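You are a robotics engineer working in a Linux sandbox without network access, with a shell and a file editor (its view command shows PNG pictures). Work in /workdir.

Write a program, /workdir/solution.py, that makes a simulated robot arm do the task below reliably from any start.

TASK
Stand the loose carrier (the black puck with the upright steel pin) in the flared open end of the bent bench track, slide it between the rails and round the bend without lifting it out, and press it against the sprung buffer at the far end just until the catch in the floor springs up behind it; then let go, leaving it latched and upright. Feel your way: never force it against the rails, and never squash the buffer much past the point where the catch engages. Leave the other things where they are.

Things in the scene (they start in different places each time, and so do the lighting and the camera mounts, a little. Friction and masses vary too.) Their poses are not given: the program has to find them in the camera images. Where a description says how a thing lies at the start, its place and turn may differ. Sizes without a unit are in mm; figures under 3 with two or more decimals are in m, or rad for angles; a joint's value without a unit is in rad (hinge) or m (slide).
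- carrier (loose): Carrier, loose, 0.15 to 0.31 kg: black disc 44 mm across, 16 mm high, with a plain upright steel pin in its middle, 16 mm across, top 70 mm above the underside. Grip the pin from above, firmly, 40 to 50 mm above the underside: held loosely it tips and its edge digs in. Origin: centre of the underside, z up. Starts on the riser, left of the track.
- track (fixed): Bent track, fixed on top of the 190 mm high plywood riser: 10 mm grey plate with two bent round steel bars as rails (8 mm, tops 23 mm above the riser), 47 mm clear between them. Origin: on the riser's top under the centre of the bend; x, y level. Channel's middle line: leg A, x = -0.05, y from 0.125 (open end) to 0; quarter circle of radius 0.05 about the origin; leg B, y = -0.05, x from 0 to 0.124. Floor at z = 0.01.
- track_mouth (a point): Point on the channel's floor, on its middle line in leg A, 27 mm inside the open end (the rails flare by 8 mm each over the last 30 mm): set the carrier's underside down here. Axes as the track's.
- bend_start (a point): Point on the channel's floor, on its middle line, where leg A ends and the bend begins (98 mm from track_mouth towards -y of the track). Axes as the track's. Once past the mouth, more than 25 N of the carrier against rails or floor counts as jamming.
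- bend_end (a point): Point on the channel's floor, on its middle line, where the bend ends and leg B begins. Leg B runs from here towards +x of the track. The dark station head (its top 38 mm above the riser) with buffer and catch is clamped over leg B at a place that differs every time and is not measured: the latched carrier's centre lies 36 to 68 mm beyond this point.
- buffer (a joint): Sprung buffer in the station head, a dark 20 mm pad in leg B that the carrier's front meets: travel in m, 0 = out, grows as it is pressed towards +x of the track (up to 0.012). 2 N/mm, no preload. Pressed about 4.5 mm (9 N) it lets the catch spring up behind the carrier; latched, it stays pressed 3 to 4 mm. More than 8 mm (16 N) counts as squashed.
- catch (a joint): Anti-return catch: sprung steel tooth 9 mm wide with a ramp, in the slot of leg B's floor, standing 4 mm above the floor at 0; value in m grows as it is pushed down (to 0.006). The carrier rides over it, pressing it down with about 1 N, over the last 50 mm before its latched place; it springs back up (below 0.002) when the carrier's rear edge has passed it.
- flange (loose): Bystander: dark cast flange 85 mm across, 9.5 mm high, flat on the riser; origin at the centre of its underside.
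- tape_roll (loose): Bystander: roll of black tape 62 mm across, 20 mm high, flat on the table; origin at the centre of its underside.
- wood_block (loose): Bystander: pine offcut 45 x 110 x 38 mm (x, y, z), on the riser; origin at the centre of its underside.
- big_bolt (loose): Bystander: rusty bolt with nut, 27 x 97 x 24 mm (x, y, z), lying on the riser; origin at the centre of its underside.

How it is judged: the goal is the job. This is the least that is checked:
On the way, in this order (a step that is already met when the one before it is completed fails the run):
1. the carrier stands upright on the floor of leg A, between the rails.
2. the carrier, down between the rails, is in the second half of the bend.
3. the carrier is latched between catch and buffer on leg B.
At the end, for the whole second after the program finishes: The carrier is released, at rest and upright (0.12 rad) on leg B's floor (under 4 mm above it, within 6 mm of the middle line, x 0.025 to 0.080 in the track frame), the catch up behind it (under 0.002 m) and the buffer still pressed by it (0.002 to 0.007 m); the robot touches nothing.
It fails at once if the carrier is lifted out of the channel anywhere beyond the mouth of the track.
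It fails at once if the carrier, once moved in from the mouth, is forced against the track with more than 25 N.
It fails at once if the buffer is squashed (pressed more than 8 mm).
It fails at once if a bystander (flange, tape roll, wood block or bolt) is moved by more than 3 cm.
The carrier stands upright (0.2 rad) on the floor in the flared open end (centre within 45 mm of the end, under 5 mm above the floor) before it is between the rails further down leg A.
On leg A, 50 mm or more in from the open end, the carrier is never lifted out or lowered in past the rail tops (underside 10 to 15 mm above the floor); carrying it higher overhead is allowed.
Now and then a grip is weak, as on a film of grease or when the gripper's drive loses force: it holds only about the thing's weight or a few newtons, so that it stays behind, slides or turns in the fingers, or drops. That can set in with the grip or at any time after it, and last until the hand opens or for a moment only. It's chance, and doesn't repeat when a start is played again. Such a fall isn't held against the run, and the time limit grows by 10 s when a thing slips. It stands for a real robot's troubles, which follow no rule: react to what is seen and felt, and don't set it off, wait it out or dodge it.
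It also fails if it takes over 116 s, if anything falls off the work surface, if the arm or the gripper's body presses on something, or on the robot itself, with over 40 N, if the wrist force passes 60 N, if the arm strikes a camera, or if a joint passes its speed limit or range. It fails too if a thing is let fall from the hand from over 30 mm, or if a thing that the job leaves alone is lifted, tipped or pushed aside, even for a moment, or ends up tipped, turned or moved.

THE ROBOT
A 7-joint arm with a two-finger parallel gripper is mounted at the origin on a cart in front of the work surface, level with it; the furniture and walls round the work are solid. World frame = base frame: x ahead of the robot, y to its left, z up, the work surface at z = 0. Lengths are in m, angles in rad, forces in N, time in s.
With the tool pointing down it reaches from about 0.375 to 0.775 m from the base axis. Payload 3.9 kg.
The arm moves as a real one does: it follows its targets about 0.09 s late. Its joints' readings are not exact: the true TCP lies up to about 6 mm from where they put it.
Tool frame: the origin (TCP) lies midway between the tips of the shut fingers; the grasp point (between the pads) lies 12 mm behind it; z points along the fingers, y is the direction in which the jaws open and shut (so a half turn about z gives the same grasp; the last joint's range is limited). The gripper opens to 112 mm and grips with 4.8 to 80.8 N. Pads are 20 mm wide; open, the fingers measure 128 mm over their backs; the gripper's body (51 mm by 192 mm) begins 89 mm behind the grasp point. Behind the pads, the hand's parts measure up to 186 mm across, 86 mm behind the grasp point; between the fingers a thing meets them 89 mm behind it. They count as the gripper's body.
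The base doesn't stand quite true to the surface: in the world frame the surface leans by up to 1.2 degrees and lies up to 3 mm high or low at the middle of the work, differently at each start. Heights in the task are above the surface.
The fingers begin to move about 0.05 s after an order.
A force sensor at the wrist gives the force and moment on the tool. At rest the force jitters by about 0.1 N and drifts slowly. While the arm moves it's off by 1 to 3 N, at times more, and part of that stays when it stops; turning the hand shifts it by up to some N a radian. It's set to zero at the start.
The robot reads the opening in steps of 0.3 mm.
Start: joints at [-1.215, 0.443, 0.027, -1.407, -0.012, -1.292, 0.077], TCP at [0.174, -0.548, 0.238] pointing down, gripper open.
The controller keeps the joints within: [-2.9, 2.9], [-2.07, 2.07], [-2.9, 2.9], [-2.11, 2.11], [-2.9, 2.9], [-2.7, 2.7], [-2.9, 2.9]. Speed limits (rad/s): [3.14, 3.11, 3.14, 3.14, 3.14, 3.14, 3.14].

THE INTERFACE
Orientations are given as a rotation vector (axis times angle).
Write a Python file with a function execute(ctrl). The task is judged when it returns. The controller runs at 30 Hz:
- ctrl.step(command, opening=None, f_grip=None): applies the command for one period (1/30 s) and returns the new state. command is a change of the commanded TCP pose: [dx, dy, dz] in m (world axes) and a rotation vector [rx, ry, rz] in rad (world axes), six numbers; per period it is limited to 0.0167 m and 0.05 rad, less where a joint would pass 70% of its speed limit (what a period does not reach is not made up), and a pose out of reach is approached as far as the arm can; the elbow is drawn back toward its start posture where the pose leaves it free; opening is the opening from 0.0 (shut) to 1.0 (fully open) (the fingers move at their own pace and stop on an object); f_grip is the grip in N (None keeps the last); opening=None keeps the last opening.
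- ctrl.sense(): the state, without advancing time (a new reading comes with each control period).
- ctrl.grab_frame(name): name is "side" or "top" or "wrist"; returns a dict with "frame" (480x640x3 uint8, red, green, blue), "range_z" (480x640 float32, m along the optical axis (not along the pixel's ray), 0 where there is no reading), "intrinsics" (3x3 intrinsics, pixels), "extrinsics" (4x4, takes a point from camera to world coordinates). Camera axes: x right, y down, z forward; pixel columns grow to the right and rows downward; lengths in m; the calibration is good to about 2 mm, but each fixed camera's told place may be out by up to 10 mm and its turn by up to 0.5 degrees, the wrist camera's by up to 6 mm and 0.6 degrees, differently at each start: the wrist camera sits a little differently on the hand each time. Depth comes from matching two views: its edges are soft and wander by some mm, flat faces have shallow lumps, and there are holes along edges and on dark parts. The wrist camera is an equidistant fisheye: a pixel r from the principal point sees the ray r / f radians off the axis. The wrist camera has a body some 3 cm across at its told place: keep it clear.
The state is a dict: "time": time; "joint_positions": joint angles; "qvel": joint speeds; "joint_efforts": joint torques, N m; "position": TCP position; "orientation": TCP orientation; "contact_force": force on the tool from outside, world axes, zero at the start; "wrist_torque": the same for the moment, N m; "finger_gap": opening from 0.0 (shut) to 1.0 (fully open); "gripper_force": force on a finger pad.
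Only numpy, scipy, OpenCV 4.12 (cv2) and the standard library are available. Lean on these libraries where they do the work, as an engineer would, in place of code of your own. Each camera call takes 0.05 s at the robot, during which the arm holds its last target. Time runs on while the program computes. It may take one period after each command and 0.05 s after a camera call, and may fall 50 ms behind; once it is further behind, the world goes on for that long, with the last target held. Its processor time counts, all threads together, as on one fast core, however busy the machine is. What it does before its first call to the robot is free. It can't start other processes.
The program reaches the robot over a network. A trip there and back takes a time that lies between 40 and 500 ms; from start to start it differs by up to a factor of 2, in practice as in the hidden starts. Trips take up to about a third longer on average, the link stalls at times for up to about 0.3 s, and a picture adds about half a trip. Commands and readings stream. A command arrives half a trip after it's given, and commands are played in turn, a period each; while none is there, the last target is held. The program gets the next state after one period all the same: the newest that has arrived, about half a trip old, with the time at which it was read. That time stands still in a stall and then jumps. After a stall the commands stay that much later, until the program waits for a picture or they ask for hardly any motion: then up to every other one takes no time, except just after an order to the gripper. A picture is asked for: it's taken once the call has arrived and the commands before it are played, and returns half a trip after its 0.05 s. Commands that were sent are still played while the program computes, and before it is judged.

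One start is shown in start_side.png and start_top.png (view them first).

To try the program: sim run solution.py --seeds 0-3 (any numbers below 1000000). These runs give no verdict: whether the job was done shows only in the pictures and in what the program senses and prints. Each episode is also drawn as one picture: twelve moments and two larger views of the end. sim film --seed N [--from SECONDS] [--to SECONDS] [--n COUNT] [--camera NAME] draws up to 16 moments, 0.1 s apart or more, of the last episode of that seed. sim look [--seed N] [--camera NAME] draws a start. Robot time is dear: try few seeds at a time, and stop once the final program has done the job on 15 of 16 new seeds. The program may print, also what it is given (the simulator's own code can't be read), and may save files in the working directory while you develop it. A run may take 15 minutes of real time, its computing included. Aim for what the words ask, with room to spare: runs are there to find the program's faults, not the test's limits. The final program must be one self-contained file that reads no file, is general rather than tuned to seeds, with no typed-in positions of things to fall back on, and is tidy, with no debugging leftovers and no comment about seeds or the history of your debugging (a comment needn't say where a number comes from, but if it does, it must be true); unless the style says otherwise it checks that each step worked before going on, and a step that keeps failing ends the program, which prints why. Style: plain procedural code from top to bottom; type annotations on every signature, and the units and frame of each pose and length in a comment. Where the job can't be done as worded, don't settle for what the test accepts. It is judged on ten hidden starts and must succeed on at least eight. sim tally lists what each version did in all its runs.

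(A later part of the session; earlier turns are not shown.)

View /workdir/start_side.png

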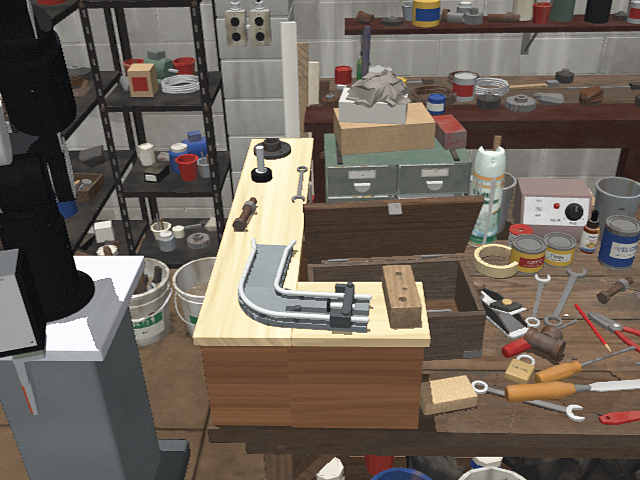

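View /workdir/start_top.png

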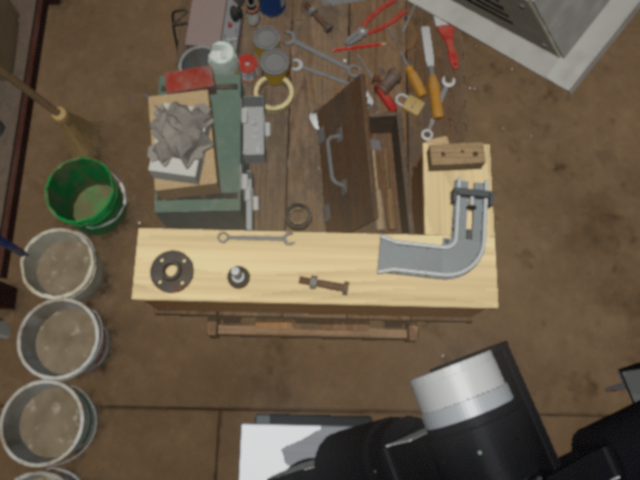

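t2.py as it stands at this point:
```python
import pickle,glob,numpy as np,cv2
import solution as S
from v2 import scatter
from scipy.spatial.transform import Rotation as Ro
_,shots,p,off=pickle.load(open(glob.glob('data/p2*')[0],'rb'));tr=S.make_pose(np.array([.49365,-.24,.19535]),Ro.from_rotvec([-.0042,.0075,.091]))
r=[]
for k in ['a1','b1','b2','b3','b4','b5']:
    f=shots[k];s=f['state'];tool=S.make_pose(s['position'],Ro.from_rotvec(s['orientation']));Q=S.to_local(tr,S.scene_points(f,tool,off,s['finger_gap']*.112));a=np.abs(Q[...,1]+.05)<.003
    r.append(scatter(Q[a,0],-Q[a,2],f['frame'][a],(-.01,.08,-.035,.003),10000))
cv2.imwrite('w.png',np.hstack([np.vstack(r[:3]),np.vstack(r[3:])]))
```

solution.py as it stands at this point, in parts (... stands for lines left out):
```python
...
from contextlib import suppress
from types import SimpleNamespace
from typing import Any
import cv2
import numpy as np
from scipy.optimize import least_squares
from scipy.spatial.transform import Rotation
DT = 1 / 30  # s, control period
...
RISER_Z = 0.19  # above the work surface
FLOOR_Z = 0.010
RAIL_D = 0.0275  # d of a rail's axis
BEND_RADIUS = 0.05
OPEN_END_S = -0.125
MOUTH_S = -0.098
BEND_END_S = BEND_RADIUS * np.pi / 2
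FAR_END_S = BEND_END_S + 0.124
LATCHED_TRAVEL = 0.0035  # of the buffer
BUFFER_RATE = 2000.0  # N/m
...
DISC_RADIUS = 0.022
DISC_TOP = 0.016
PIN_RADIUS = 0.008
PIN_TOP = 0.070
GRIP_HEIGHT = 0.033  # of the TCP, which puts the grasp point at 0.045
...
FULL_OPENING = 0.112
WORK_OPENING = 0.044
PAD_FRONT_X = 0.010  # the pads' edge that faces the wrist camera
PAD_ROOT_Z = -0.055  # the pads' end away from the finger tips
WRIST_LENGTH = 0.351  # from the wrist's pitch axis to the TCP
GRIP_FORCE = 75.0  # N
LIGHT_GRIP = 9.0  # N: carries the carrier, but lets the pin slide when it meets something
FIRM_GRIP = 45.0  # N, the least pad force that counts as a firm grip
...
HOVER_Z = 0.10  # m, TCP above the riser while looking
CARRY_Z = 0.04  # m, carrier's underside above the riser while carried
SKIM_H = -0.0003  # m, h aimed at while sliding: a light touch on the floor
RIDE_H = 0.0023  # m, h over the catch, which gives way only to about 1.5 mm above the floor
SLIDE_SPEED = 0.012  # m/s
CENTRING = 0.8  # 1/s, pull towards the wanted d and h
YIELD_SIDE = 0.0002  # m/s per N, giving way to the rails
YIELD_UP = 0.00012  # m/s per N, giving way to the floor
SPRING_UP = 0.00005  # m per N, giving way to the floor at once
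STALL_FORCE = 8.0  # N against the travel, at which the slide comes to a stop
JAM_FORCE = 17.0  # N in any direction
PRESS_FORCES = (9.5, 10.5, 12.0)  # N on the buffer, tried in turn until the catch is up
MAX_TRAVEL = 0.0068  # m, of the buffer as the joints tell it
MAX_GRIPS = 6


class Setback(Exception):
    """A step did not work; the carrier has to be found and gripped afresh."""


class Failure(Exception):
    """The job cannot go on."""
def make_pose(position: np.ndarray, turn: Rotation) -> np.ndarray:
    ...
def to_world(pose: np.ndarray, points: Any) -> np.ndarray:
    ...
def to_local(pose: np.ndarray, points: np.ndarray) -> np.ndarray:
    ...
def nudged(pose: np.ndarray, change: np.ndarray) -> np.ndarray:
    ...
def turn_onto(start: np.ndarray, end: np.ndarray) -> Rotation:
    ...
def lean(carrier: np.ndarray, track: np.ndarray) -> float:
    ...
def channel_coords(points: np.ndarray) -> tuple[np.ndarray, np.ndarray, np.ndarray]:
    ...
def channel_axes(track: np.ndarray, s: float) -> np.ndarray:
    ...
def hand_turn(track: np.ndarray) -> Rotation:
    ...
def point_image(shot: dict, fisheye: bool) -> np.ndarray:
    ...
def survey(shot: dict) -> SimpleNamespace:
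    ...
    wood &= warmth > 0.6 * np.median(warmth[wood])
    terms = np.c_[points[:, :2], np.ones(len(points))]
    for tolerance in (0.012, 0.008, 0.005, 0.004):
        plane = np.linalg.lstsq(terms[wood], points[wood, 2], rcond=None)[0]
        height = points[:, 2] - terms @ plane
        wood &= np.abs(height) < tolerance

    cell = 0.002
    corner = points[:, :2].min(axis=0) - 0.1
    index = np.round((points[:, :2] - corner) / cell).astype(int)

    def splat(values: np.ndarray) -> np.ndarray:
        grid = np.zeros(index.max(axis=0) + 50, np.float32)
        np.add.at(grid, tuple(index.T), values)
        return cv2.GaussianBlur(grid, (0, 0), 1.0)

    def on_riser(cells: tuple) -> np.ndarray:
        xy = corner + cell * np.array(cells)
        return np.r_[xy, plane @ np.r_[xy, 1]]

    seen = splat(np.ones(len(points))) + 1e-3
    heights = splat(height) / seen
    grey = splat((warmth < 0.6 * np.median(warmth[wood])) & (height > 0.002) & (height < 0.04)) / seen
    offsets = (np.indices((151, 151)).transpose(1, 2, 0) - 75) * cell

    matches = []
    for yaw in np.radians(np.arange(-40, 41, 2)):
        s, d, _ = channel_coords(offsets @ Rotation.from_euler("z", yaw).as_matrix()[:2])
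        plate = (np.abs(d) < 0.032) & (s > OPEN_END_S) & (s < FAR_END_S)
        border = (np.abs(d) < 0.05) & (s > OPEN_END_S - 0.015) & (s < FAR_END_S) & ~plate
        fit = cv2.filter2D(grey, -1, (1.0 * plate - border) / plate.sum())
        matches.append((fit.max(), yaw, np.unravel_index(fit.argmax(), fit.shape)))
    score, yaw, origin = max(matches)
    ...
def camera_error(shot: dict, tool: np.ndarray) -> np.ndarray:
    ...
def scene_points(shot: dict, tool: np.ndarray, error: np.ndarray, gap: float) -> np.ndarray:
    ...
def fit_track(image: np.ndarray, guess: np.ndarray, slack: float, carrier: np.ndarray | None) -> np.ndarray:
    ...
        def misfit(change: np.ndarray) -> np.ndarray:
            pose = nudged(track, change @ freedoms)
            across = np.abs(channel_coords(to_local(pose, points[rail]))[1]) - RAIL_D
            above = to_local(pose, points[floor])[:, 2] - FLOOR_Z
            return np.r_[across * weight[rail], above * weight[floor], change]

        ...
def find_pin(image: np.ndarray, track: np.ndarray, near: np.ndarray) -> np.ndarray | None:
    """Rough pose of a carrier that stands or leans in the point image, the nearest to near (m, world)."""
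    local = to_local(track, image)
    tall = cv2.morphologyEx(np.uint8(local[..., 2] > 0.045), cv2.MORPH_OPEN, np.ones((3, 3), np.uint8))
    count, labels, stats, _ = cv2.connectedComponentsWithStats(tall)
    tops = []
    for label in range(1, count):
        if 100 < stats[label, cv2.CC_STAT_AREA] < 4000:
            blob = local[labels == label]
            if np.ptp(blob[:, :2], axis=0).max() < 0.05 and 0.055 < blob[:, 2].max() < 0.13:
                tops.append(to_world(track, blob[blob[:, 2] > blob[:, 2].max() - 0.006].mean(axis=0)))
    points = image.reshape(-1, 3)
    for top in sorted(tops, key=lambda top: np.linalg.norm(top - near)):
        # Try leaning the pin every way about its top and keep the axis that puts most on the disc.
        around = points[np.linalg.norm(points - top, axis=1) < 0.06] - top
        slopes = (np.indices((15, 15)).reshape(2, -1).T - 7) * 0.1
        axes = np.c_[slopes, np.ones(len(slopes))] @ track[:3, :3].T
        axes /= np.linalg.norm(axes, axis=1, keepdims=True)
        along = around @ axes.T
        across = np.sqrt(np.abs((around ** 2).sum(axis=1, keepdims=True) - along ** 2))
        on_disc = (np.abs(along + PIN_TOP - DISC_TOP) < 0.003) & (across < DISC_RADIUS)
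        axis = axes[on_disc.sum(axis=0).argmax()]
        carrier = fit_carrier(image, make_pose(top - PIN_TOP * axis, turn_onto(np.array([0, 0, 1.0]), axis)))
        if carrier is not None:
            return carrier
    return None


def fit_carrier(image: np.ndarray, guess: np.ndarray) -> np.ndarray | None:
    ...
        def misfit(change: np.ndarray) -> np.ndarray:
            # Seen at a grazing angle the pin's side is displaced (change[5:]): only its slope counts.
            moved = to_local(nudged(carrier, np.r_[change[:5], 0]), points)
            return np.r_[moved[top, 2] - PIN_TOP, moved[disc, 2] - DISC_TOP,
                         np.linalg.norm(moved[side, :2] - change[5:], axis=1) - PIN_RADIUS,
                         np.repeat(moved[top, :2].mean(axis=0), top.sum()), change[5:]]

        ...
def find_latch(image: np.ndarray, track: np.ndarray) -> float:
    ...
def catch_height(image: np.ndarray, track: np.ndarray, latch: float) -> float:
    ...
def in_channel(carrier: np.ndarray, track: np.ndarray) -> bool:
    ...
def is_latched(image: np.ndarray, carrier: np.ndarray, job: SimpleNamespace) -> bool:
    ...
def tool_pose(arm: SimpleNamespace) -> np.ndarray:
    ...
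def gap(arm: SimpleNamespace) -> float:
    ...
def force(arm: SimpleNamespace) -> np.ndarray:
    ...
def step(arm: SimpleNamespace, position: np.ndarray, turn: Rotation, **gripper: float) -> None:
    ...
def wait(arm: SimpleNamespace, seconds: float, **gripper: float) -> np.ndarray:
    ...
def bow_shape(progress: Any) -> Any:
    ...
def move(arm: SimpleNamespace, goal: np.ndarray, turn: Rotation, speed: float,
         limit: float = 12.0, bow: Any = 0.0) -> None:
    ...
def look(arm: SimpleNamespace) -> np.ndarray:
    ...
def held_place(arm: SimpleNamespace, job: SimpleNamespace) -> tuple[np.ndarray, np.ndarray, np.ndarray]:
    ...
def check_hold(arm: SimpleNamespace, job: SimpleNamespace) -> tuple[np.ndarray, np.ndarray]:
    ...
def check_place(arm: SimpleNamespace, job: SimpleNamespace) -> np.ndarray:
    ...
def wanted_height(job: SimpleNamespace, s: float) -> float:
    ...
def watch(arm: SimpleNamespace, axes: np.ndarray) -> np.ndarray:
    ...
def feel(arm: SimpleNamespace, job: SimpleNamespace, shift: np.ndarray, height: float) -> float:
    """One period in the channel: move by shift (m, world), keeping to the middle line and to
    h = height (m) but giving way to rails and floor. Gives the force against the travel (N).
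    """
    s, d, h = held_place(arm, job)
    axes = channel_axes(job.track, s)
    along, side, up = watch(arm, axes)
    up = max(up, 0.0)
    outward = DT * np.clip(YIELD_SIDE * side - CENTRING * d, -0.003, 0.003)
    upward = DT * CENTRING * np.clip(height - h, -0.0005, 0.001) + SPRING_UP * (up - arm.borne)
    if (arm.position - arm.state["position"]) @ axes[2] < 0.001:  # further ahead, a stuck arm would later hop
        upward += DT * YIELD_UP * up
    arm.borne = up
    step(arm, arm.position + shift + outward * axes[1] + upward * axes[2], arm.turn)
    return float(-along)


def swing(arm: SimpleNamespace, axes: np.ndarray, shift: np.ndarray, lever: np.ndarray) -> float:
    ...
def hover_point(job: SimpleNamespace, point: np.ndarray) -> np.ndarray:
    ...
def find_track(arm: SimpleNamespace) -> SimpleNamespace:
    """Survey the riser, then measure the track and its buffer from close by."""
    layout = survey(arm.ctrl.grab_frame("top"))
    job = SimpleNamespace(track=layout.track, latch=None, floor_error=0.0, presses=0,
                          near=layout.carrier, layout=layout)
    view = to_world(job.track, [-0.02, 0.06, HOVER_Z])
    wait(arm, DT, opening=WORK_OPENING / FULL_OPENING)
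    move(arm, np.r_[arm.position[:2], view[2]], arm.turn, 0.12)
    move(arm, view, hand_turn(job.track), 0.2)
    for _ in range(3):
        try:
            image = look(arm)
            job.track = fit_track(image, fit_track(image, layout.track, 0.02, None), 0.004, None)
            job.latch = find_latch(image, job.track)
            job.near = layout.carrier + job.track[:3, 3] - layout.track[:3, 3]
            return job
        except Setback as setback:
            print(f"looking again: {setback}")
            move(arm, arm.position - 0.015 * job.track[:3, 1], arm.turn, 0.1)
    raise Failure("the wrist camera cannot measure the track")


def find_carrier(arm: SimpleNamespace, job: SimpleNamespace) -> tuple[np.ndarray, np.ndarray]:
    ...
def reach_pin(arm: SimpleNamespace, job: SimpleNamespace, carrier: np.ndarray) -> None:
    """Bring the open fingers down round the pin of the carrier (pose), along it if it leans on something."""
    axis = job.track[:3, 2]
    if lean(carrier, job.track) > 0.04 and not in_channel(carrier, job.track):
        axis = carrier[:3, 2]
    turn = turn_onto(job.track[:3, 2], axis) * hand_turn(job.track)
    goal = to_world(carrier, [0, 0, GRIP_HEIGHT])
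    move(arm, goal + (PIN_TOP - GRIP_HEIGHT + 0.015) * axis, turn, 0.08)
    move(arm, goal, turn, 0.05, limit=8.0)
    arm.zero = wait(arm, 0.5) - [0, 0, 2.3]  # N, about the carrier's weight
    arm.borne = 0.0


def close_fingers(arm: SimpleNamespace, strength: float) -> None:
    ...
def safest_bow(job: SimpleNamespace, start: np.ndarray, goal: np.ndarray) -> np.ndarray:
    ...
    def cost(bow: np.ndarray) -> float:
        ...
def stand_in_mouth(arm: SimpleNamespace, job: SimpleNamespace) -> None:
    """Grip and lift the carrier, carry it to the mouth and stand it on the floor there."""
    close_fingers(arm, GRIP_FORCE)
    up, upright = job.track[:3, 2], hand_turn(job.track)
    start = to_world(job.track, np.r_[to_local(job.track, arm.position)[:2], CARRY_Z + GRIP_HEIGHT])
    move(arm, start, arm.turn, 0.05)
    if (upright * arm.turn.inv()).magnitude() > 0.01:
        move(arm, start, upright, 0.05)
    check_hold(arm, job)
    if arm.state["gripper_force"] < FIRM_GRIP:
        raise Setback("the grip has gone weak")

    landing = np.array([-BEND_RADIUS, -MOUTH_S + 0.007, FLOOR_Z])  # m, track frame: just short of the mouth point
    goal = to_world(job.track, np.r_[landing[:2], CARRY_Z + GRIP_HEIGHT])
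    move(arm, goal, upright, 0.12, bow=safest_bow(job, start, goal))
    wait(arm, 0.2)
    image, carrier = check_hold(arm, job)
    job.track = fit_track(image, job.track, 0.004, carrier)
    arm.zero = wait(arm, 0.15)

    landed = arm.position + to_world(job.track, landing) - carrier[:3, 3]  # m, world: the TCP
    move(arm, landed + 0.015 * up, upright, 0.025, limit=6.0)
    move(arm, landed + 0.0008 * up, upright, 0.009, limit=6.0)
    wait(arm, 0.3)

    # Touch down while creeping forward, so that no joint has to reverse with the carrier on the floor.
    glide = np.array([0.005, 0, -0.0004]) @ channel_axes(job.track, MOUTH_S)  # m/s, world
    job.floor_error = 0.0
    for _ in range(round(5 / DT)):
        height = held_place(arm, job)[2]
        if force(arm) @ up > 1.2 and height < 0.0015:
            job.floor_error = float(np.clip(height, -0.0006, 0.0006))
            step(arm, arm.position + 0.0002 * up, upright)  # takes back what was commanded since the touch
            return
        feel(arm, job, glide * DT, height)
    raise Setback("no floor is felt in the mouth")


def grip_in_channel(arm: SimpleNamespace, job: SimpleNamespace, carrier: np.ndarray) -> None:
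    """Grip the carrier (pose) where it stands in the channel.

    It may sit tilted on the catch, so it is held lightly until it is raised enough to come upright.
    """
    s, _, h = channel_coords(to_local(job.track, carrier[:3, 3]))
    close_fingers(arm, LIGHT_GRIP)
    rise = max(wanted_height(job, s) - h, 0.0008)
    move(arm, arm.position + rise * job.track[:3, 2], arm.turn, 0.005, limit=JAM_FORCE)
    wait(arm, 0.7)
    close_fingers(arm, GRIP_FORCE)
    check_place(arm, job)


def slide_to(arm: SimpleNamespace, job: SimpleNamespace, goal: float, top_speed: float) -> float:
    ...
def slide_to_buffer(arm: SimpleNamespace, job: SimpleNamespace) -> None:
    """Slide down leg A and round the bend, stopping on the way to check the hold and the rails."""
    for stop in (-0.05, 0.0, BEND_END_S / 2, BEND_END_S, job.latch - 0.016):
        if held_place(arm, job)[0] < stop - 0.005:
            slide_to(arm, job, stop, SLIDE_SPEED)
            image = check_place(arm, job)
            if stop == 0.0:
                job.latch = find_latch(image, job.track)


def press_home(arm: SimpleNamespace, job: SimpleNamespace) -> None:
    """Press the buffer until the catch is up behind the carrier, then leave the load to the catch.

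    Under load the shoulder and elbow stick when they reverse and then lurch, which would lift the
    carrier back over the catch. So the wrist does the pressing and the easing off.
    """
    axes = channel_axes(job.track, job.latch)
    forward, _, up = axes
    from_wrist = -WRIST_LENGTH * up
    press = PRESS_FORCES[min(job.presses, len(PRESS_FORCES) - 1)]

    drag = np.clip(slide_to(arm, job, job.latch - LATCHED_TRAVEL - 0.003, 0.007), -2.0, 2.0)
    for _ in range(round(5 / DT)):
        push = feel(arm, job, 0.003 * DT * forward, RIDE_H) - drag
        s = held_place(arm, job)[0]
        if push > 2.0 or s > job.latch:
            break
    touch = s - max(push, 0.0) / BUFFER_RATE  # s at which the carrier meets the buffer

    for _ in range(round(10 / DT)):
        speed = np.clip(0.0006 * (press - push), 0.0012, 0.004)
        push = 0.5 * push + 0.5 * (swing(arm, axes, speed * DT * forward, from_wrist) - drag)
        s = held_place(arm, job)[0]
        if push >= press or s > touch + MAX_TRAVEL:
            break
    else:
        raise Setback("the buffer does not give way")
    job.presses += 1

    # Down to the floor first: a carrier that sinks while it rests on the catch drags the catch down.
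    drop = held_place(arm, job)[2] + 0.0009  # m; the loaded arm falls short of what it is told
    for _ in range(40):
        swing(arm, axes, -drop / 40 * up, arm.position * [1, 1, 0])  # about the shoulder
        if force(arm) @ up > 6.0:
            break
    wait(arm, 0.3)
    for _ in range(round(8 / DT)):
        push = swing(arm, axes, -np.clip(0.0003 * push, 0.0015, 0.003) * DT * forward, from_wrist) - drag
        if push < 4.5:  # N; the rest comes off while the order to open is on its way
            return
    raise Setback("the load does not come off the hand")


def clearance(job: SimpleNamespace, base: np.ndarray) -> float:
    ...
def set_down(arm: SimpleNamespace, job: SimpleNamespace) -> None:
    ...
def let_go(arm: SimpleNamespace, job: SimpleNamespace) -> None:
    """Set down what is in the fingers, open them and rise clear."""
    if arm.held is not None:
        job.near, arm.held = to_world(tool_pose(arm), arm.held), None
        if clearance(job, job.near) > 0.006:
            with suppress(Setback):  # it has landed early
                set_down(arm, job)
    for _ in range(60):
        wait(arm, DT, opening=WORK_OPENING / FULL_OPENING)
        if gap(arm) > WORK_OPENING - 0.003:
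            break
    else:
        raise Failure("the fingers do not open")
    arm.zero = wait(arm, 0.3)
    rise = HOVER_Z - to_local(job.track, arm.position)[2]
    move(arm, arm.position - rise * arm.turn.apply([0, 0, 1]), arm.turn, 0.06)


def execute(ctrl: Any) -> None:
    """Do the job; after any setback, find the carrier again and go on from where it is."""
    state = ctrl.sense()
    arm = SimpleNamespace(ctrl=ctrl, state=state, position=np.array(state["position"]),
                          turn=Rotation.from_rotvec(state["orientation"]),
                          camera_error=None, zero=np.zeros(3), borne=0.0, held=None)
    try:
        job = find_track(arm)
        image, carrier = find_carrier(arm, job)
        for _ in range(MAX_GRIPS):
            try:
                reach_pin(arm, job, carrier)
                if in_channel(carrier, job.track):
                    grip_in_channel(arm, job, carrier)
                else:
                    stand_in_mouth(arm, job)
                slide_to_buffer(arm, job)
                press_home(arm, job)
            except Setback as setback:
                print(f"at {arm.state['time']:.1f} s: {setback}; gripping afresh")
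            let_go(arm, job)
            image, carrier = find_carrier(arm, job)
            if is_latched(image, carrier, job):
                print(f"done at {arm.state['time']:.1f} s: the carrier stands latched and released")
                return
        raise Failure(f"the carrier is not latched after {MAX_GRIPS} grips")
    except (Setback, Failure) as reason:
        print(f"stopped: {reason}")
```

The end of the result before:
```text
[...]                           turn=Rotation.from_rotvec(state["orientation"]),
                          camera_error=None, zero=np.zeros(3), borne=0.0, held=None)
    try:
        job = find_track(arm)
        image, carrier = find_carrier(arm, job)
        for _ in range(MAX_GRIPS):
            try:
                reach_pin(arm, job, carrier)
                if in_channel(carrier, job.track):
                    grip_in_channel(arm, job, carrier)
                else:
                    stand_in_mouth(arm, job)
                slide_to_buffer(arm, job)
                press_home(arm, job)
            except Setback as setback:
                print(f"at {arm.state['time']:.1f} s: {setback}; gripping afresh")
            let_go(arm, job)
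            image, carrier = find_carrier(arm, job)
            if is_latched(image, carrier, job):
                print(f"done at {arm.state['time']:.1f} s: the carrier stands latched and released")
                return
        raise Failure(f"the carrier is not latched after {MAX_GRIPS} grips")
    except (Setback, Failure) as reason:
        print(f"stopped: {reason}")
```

```bash
cd /workdir; python3 - <<'E'
s=open('solution.py').read()
def rep(a,b,n=1):
    global s
    assert s.count(a)==n,(a,s.count(a))
    s=s.replace(a,b)
rep("YIELD_SIDE * side - CENTRING * d, -0.003","YIELD_SIDE * side - CENTRING * np.clip(d, -0.0015, 0.0015), -0.003")
rep("MAX_GRIPS = 6\n","MAX_GRIPS = 6\nLAST_GRIP_TIME = 105.0  # s, after which a new try could not be finished\n")
rep('''                return
        raise Failure(f"the carrier is not latched after''','''                return
            if arm.state["time"] > LAST_GRIP_TIME:
                raise Failure("the carrier is not latched and there is no time for another try")
        raise Failure(f"the carrier is not latched after''')
rep('''    for top in sorted(tops, key=lambda top: np.linalg.norm(top - near)):
''','''    for number in np.argsort([np.linalg.norm(top - near) for top in tops]):
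        top = tops[number]  # m, world
''')
rep('"""Rough pose of a carrier that','"""Pose of a carrier that')
rep('''    def splat(values: np.ndarray) -> np.ndarray:
''','''    def splat(values: np.ndarray) -> np.ndarray:
        """Smoothed sum, for each cell, of the values of the points in it."""
''')
rep('''    def on_riser(cells: tuple) -> np.ndarray:
''','''    def on_riser(cells: tuple) -> np.ndarray:
        """The point (m, world) of the riser's top in the cell (i, j)."""
''')
rep("    cell = 0.002\n","    cell = 0.002  # m\n")
rep("    matches = []\n","    # The track is the grey plate on the wood: match its outline at each yaw.\n    matches = []\n")
rep('''            pose = nudged(track, change @ freedoms)
''','''            """Errors (m) of rail and floor points after a change (m, rad, track frame) of the pose."""
            pose = nudged(track, change @ freedoms)
''')
rep('''            # Seen at a grazing angle the pin's side is displaced (change[5:]): only its slope counts.
''','''            """Errors (m) of the surface points after a change (m, rad, carrier frame) of the pose."""
            # Seen at a grazing angle the pin's side is displaced (change[5:]): only its slope counts.
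''')
rep("    view = to_world(job.track, [-0.02, 0.06, HOVER_Z])\n","    view = to_world(job.track, [-0.02, 0.06, HOVER_Z])  # m, world: TCP with the whole track in view\n")
rep("    goal = to_world(carrier, [0, 0, GRIP_HEIGHT])\n","    goal = to_world(carrier, [0, 0, GRIP_HEIGHT])  # m, world: TCP\n")
rep("CARRY_Z + GRIP_HEIGHT])\n","CARRY_Z + GRIP_HEIGHT])  # m, world: TCP\n",2)
rep("# m, world: the TCP","# m, world: TCP")
rep("    rise = max(wanted_height(job, s) - h, 0.0008)\n","    rise = max(wanted_height(job, s) - h, 0.0008)  # m\n")
rep("job.latch - 0.016):\n","job.latch - 0.016):  # s, m\n")
rep("    from_wrist = -WRIST_LENGTH * up\n","    from_wrist = -WRIST_LENGTH * up  # m, world\n")
rep("len(PRESS_FORCES) - 1)]\n\n","len(PRESS_FORCES) - 1)]  # N\n\n    # Creep up to the buffer with the whole arm, then press it from the wrist.\n")
rep("the carrier meets the buffer\n\n","the carrier meets the buffer\n")
rep("to_local(job.track, arm.position)[2]\n","to_local(job.track, arm.position)[2]  # m\n")
open('solution.py','w').write(s)
E
awk 'length>120{print FILENAME": "FNR}' solution.py; python3 -c "import solution"; sim run solution.py --seeds 100-107
```

```text
seed 100: ran (59.54 s, 1.09 s of it while the program computed)
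  peaks (forces smoothed over 0.04 s; joint_speed as a share of its limit): {'wrist_N': 11.03, 'joint_speed': 0.3}
  printed:
    done at 58.1 s: the carrier stands latched and released
seed 101: ran (54.21 s, 1.17 s of it while the program computed)
  peaks (forces smoothed over 0.04 s; joint_speed as a share of its limit): {'wrist_N': 10.97, 'joint_speed': 0.27}
  printed:
    done at 52.7 s: the carrier stands latched and released
seed 102: ran (64.28 s, 1.18 s of it while the program computed)
  peaks (forces smoothed over 0.04 s; joint_speed as a share of its limit): {'wrist_N': 12.57, 'joint_speed': 0.3}
  printed:
    at 10.6 s: the carrier has slipped in the fingers; gripping afresh
    done at 62.8 s: the carrier stands latched and released
seed 103: ran (61.36 s, 1.13 s of it while the program computed)
  peaks (forces smoothed over 0.04 s; joint_speed as a share of its limit): {'wrist_N': 11.18, 'joint_speed': 0.27}
  printed:
    done at 59.8 s: the carrier stands latched and released
seed 104: ran (56.03 s, 1.14 s of it while the program computed)
  peaks (forces smoothed over 0.04 s; joint_speed as a share of its limit): {'wrist_N': 11.62, 'joint_speed': 0.27}
  printed:
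    done at 54.5 s: the carrier stands latched and released
seed 105: ran (56.13 s, 1.12 s of it while the program computed)
  peaks (forces smoothed over 0.04 s; joint_speed as a share of its limit): {'wrist_N': 11.13, 'joint_speed': 0.28}
  printed:
    done at 54.6 s: the carrier stands latched and released
seed 106: ran (54.77 s, 1.1 s of it while the program computed)
  peaks (forces smoothed over 0.04 s; joint_speed as a share of its limit): {'wrist_N': 10.37, 'joint_speed': 0.28}
  printed:
    done at 53.3 s: the carrier stands latched and released
seed 107: ran (58.63 s, 1.14 s of it while the program computed)
  peaks (forces smoothed over 0.04 s; joint_speed as a share of its limit): {'wrist_N': 10.93, 'joint_speed': 0.27}
  printed:
    done at 57.1 s: the carrier stands latched and released
seed 100 drawn, picture: /workdir/pics/film_36_100.png
seed 101 drawn, picture: /workdir/pics/film_36_101.png
seed 102 drawn, picture: /workdir/pics/film_36_102.png
seed 103 drawn, picture: /workdir/pics/film_36_103.png
seed 104 drawn, picture: /workdir/pics/film_36_104.png
seed 105 drawn, picture: /workdir/pics/film_36_105.png
seed 106 drawn, picture: /workdir/pics/film_36_106.png
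seed 107 drawn, picture: /workdir/pics/film_36_107.png
8 run
```

```bash
cd /workdir; sim run solution.py --seeds 108-115 | grep -v drawn; python3 - <<'E'
import cv2,glob,numpy as np
ims=[]
for s in range(100,116):
    im=cv2.imread(sorted(glob.glob(f'/workdir/pics/film_*_{s}.png'))[-1]);c=cv2.resize(im[830:960,200:400],None,fx=2.2,fy=2.2,interpolation=cv2.INTER_CUBIC);ims.append(cv2.putText(c,str(s),(5,20),0,.7,(0,0,255),2))
cv2.imwrite('/workdir/v.png',np.vstack([np.hstack(ims[i:i+4]) for i in range(0,16,4)]))
E
sim tally | tail -8
```

View /workdir/v.png

View /workdir/pics/film_36_102.png

```text
seed 108: ran (69.35 s, 1.23 s of it while the program computed)
  peaks (forces smoothed over 0.04 s; joint_speed as a share of its limit): {'wrist_N': 11.7, 'joint_speed': 0.28}
  printed:
    at 23.3 s: no floor is felt in the mouth; gripping afresh
    done at 67.8 s: the carrier stands latched and released
seed 109: ran (61.13 s, 1.04 s of it while the program computed)
  peaks (forces smoothed over 0.04 s; joint_speed as a share of its limit): {'wrist_N': 11.92, 'joint_speed': 0.3}
  printed:
    done at 59.6 s: the carrier stands latched and released
seed 110: ran (59.03 s, 1.05 s of it while the program computed)
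  peaks (forces smoothed over 0.04 s; joint_speed as a share of its limit): {'wrist_N': 11.12, 'joint_speed': 0.29}
  printed:
    done at 57.5 s: the carrier stands latched and released
seed 111: ran (59.42 s, 1.09 s of it while the program computed)
  peaks (forces smoothed over 0.04 s; joint_speed as a share of its limit): {'wrist_N': 11.91, 'joint_speed': 0.27}
  printed:
    done at 57.9 s: the carrier stands latched and released
seed 112: ran (56.97 s, 1.16 s of it while the program computed)
  peaks (forces smoothed over 0.04 s; joint_speed as a share of its limit): {'wrist_N': 12.19, 'joint_speed': 0.3}
  printed:
    done at 55.5 s: the carrier stands latched and released
seed 113: ran (58.54 s, 1.17 s of it while the program computed)
  peaks (forces smoothed over 0.04 s; joint_speed as a share of its limit): {'wrist_N': 12.05, 'joint_speed': 0.27}
  printed:
    done at 57.0 s: the carrier stands latched and released
seed 114: ran (77.16 s, 1.46 s of it while the program computed)
  peaks (forces smoothed over 0.04 s; joint_speed as a share of its limit): {'wrist_N': 10.82, 'joint_speed': 0.27}
  printed:
    at 10.6 s: the carrier has shifted in the fingers; gripping afresh
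    at 30.8 s: no floor is felt in the mouth; gripping afresh
    done at 75.6 s: the carrier stands latched and released
seed 115: ran (54.06 s, 1.15 s of it while the program computed)
  peaks (forces smoothed over 0.04 s; joint_speed as a share of its limit): {'wrist_N': 10.95, 'joint_speed': 0.27}
  printed:
    done at 52.6 s: the carrier stands latched and released
8 run
version 10, fa.py: 1 runs, on seeds 1; peak wrist force 11 N, highest fall 26 mm, largest shift of a thing to be left alone 0 mm
version 11, fb.py: 1 runs, on seeds 8; peak wrist force 28 N, highest fall 16 mm, largest shift of a thing to be left alone 0 mm
version 12, fb.py: 1 runs, on seeds 8; peak wrist force 13 N, highest fall 0 mm, largest shift of a thing to be left alone 0 mm
version 13, fc.py: 1 runs, on seeds 9; peak wrist force 41 N, highest fall 0 mm, largest shift of a thing to be left alone 0 mm
version 14, fc.py: 1 runs, on seeds 9; peak wrist force 15 N, highest fall 0 mm, largest shift of a thing to be left alone 0 mm
version 15, fd.py: 1 runs, on seeds 10; peak wrist force 11 N, highest fall 20 mm, largest shift of a thing to be left alone 12 mm
version 16, fe.py: 1 runs, on seeds 11; peak wrist force 11 N, highest fall 10 mm, largest shift of a thing to be left alone 0 mm
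version 17, solution.py as it stands: 16 runs, on seeds 100-115; peak wrist force 13 N, highest fall 0 mm, largest shift of a thing to be left alone 0 mm
```

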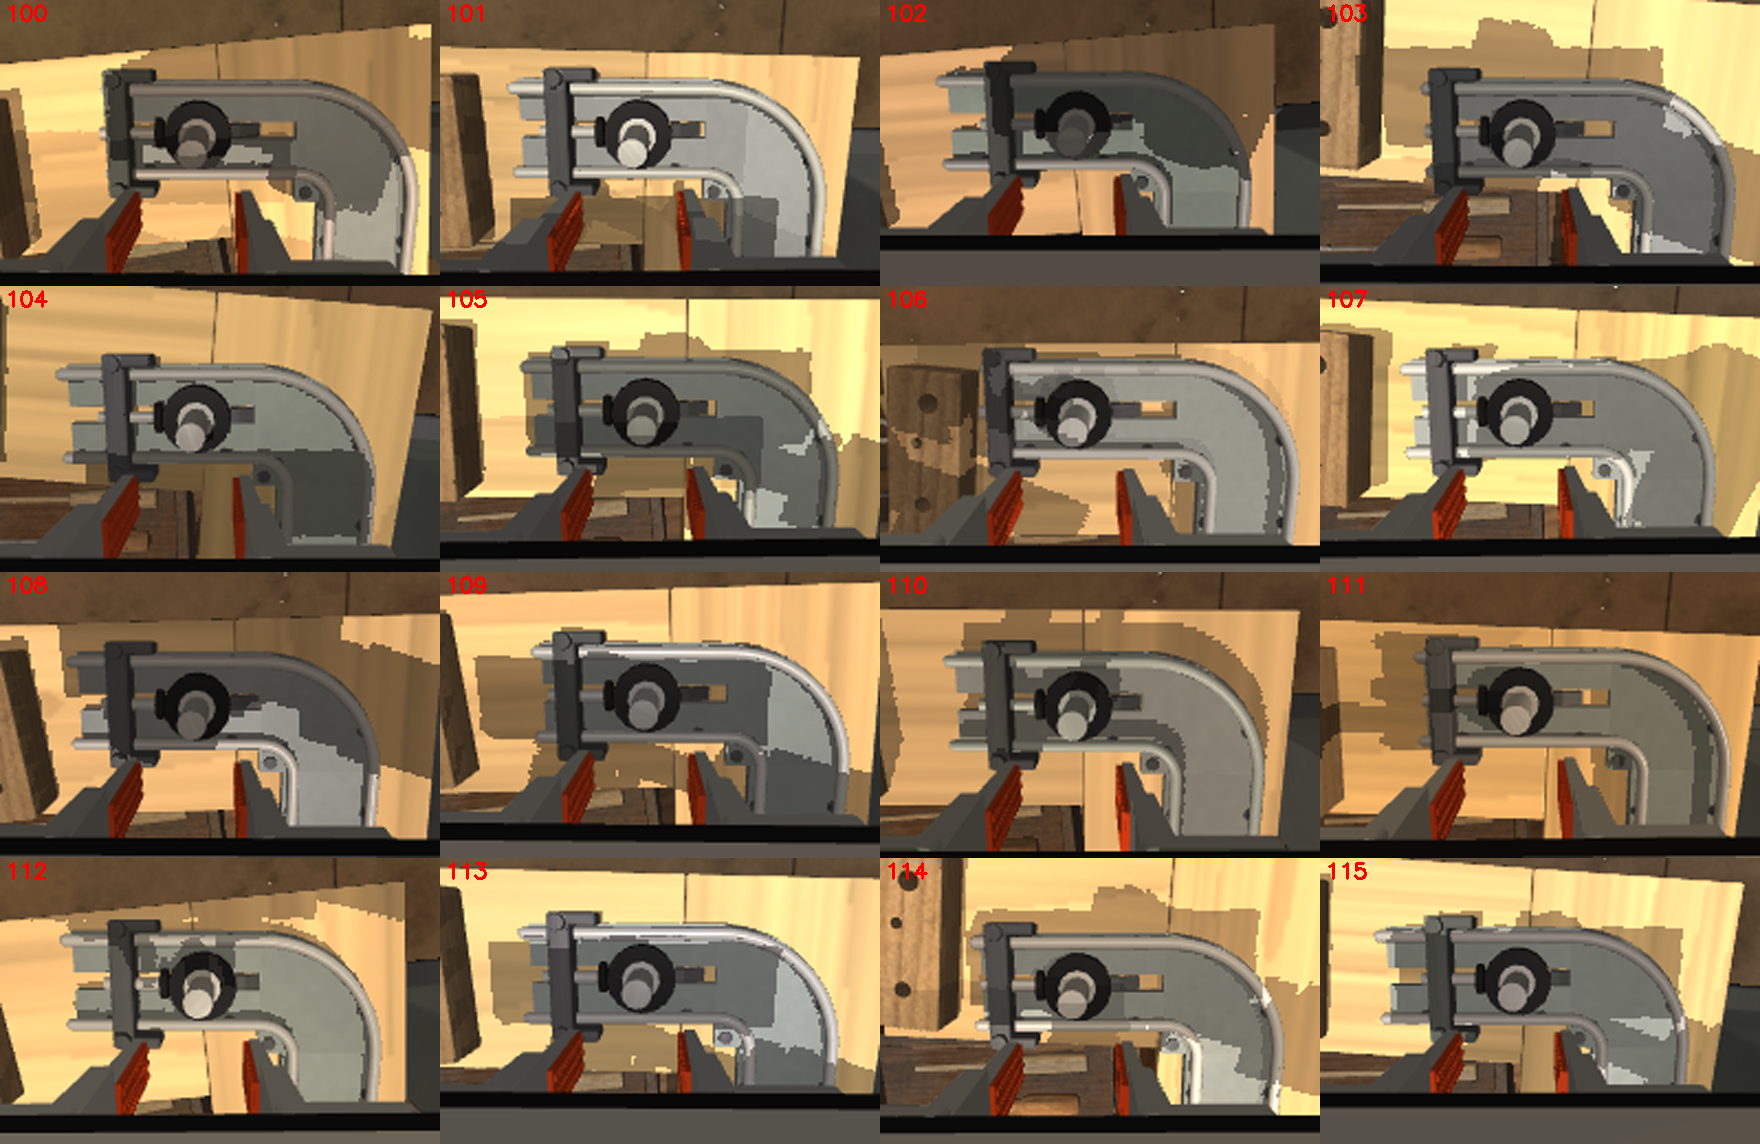

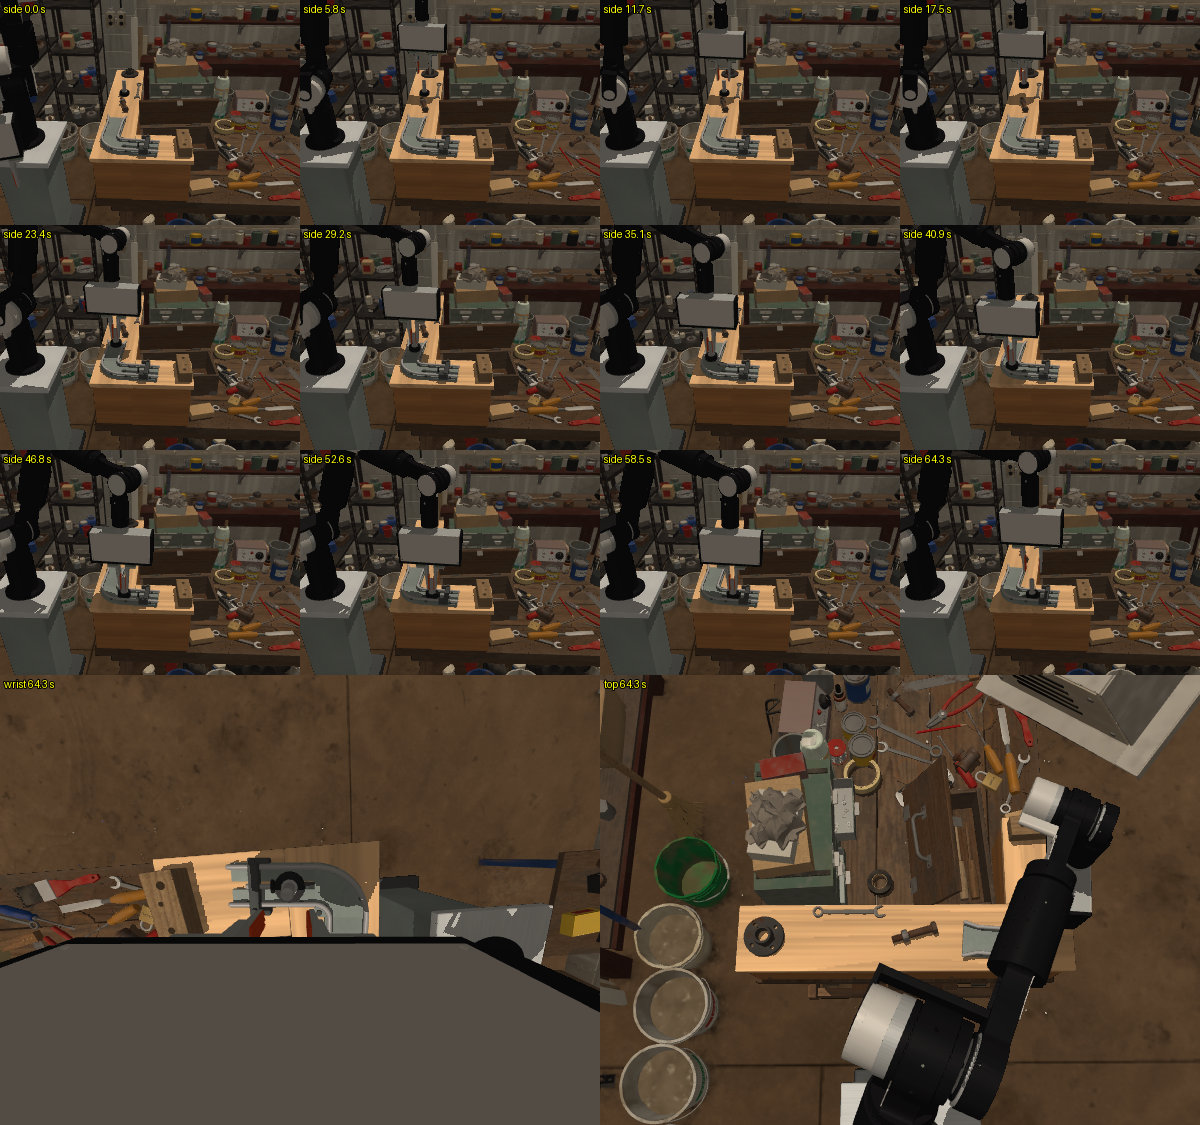

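```bash
cd /workdir; sim tally; mkdir -p dev; for f in *.py; do [ $f = solution.py ] || mv $f dev/; done; mv data v.png w.png w2.png dev/; rm -rf __pycache__; ls; grep -n "open(\|pickle\|seed\|lambda" solution.py
```

```text
versions 1-5: 9 runs
version 6, dev.py: 2 runs, on seeds 0-1; peak wrist force 15 N, highest fall 0 mm, largest shift of a thing to be left alone 0 mm
version 7, dev.py: 1 runs, on seeds 1; peak wrist force 11 N, highest fall 0 mm, largest shift of a thing to be left alone 0 mm
version 8, dev.py: 5 runs, on seeds 0,2-5; peak wrist force 18 N, highest fall 0 mm, largest shift of a thing to be left alone 0 mm
version 9, dev.py: 4 runs, on seeds 0,3,6-7; peak wrist force 12 N, highest fall 0 mm, largest shift of a thing to be left alone 0 mm
version 10, fa.py: 1 runs, on seeds 1; peak wrist force 11 N, highest fall 26 mm, largest shift of a thing to be left alone 0 mm
version 11, fb.py: 1 runs, on seeds 8; peak wrist force 28 N, highest fall 16 mm, largest shift of a thing to be left alone 0 mm
version 12, fb.py: 1 runs, on seeds 8; peak wrist force 13 N, highest fall 0 mm, largest shift of a thing to be left alone 0 mm
version 13, fc.py: 1 runs, on seeds 9; peak wrist force 41 N, highest fall 0 mm, largest shift of a thing to be left alone 0 mm
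version 14, fc.py: 1 runs, on seeds 9; peak wrist force 15 N, highest fall 0 mm, largest shift of a thing to be left alone 0 mm
version 15, fd.py: 1 runs, on seeds 10; peak wrist force 11 N, highest fall 20 mm, largest shift of a thing to be left alone 12 mm
version 16, fe.py: 1 runs, on seeds 11; peak wrist force 11 N, highest fall 10 mm, largest shift of a thing to be left alone 0 mm
version 17, solution.py as it stands: 16 runs, on seeds 100-115; peak wrist force 13 N, highest fall 0 mm, largest shift of a thing to be left alone 0 mm
dev
pics
solution.py
start_side.png
start_top.png
```

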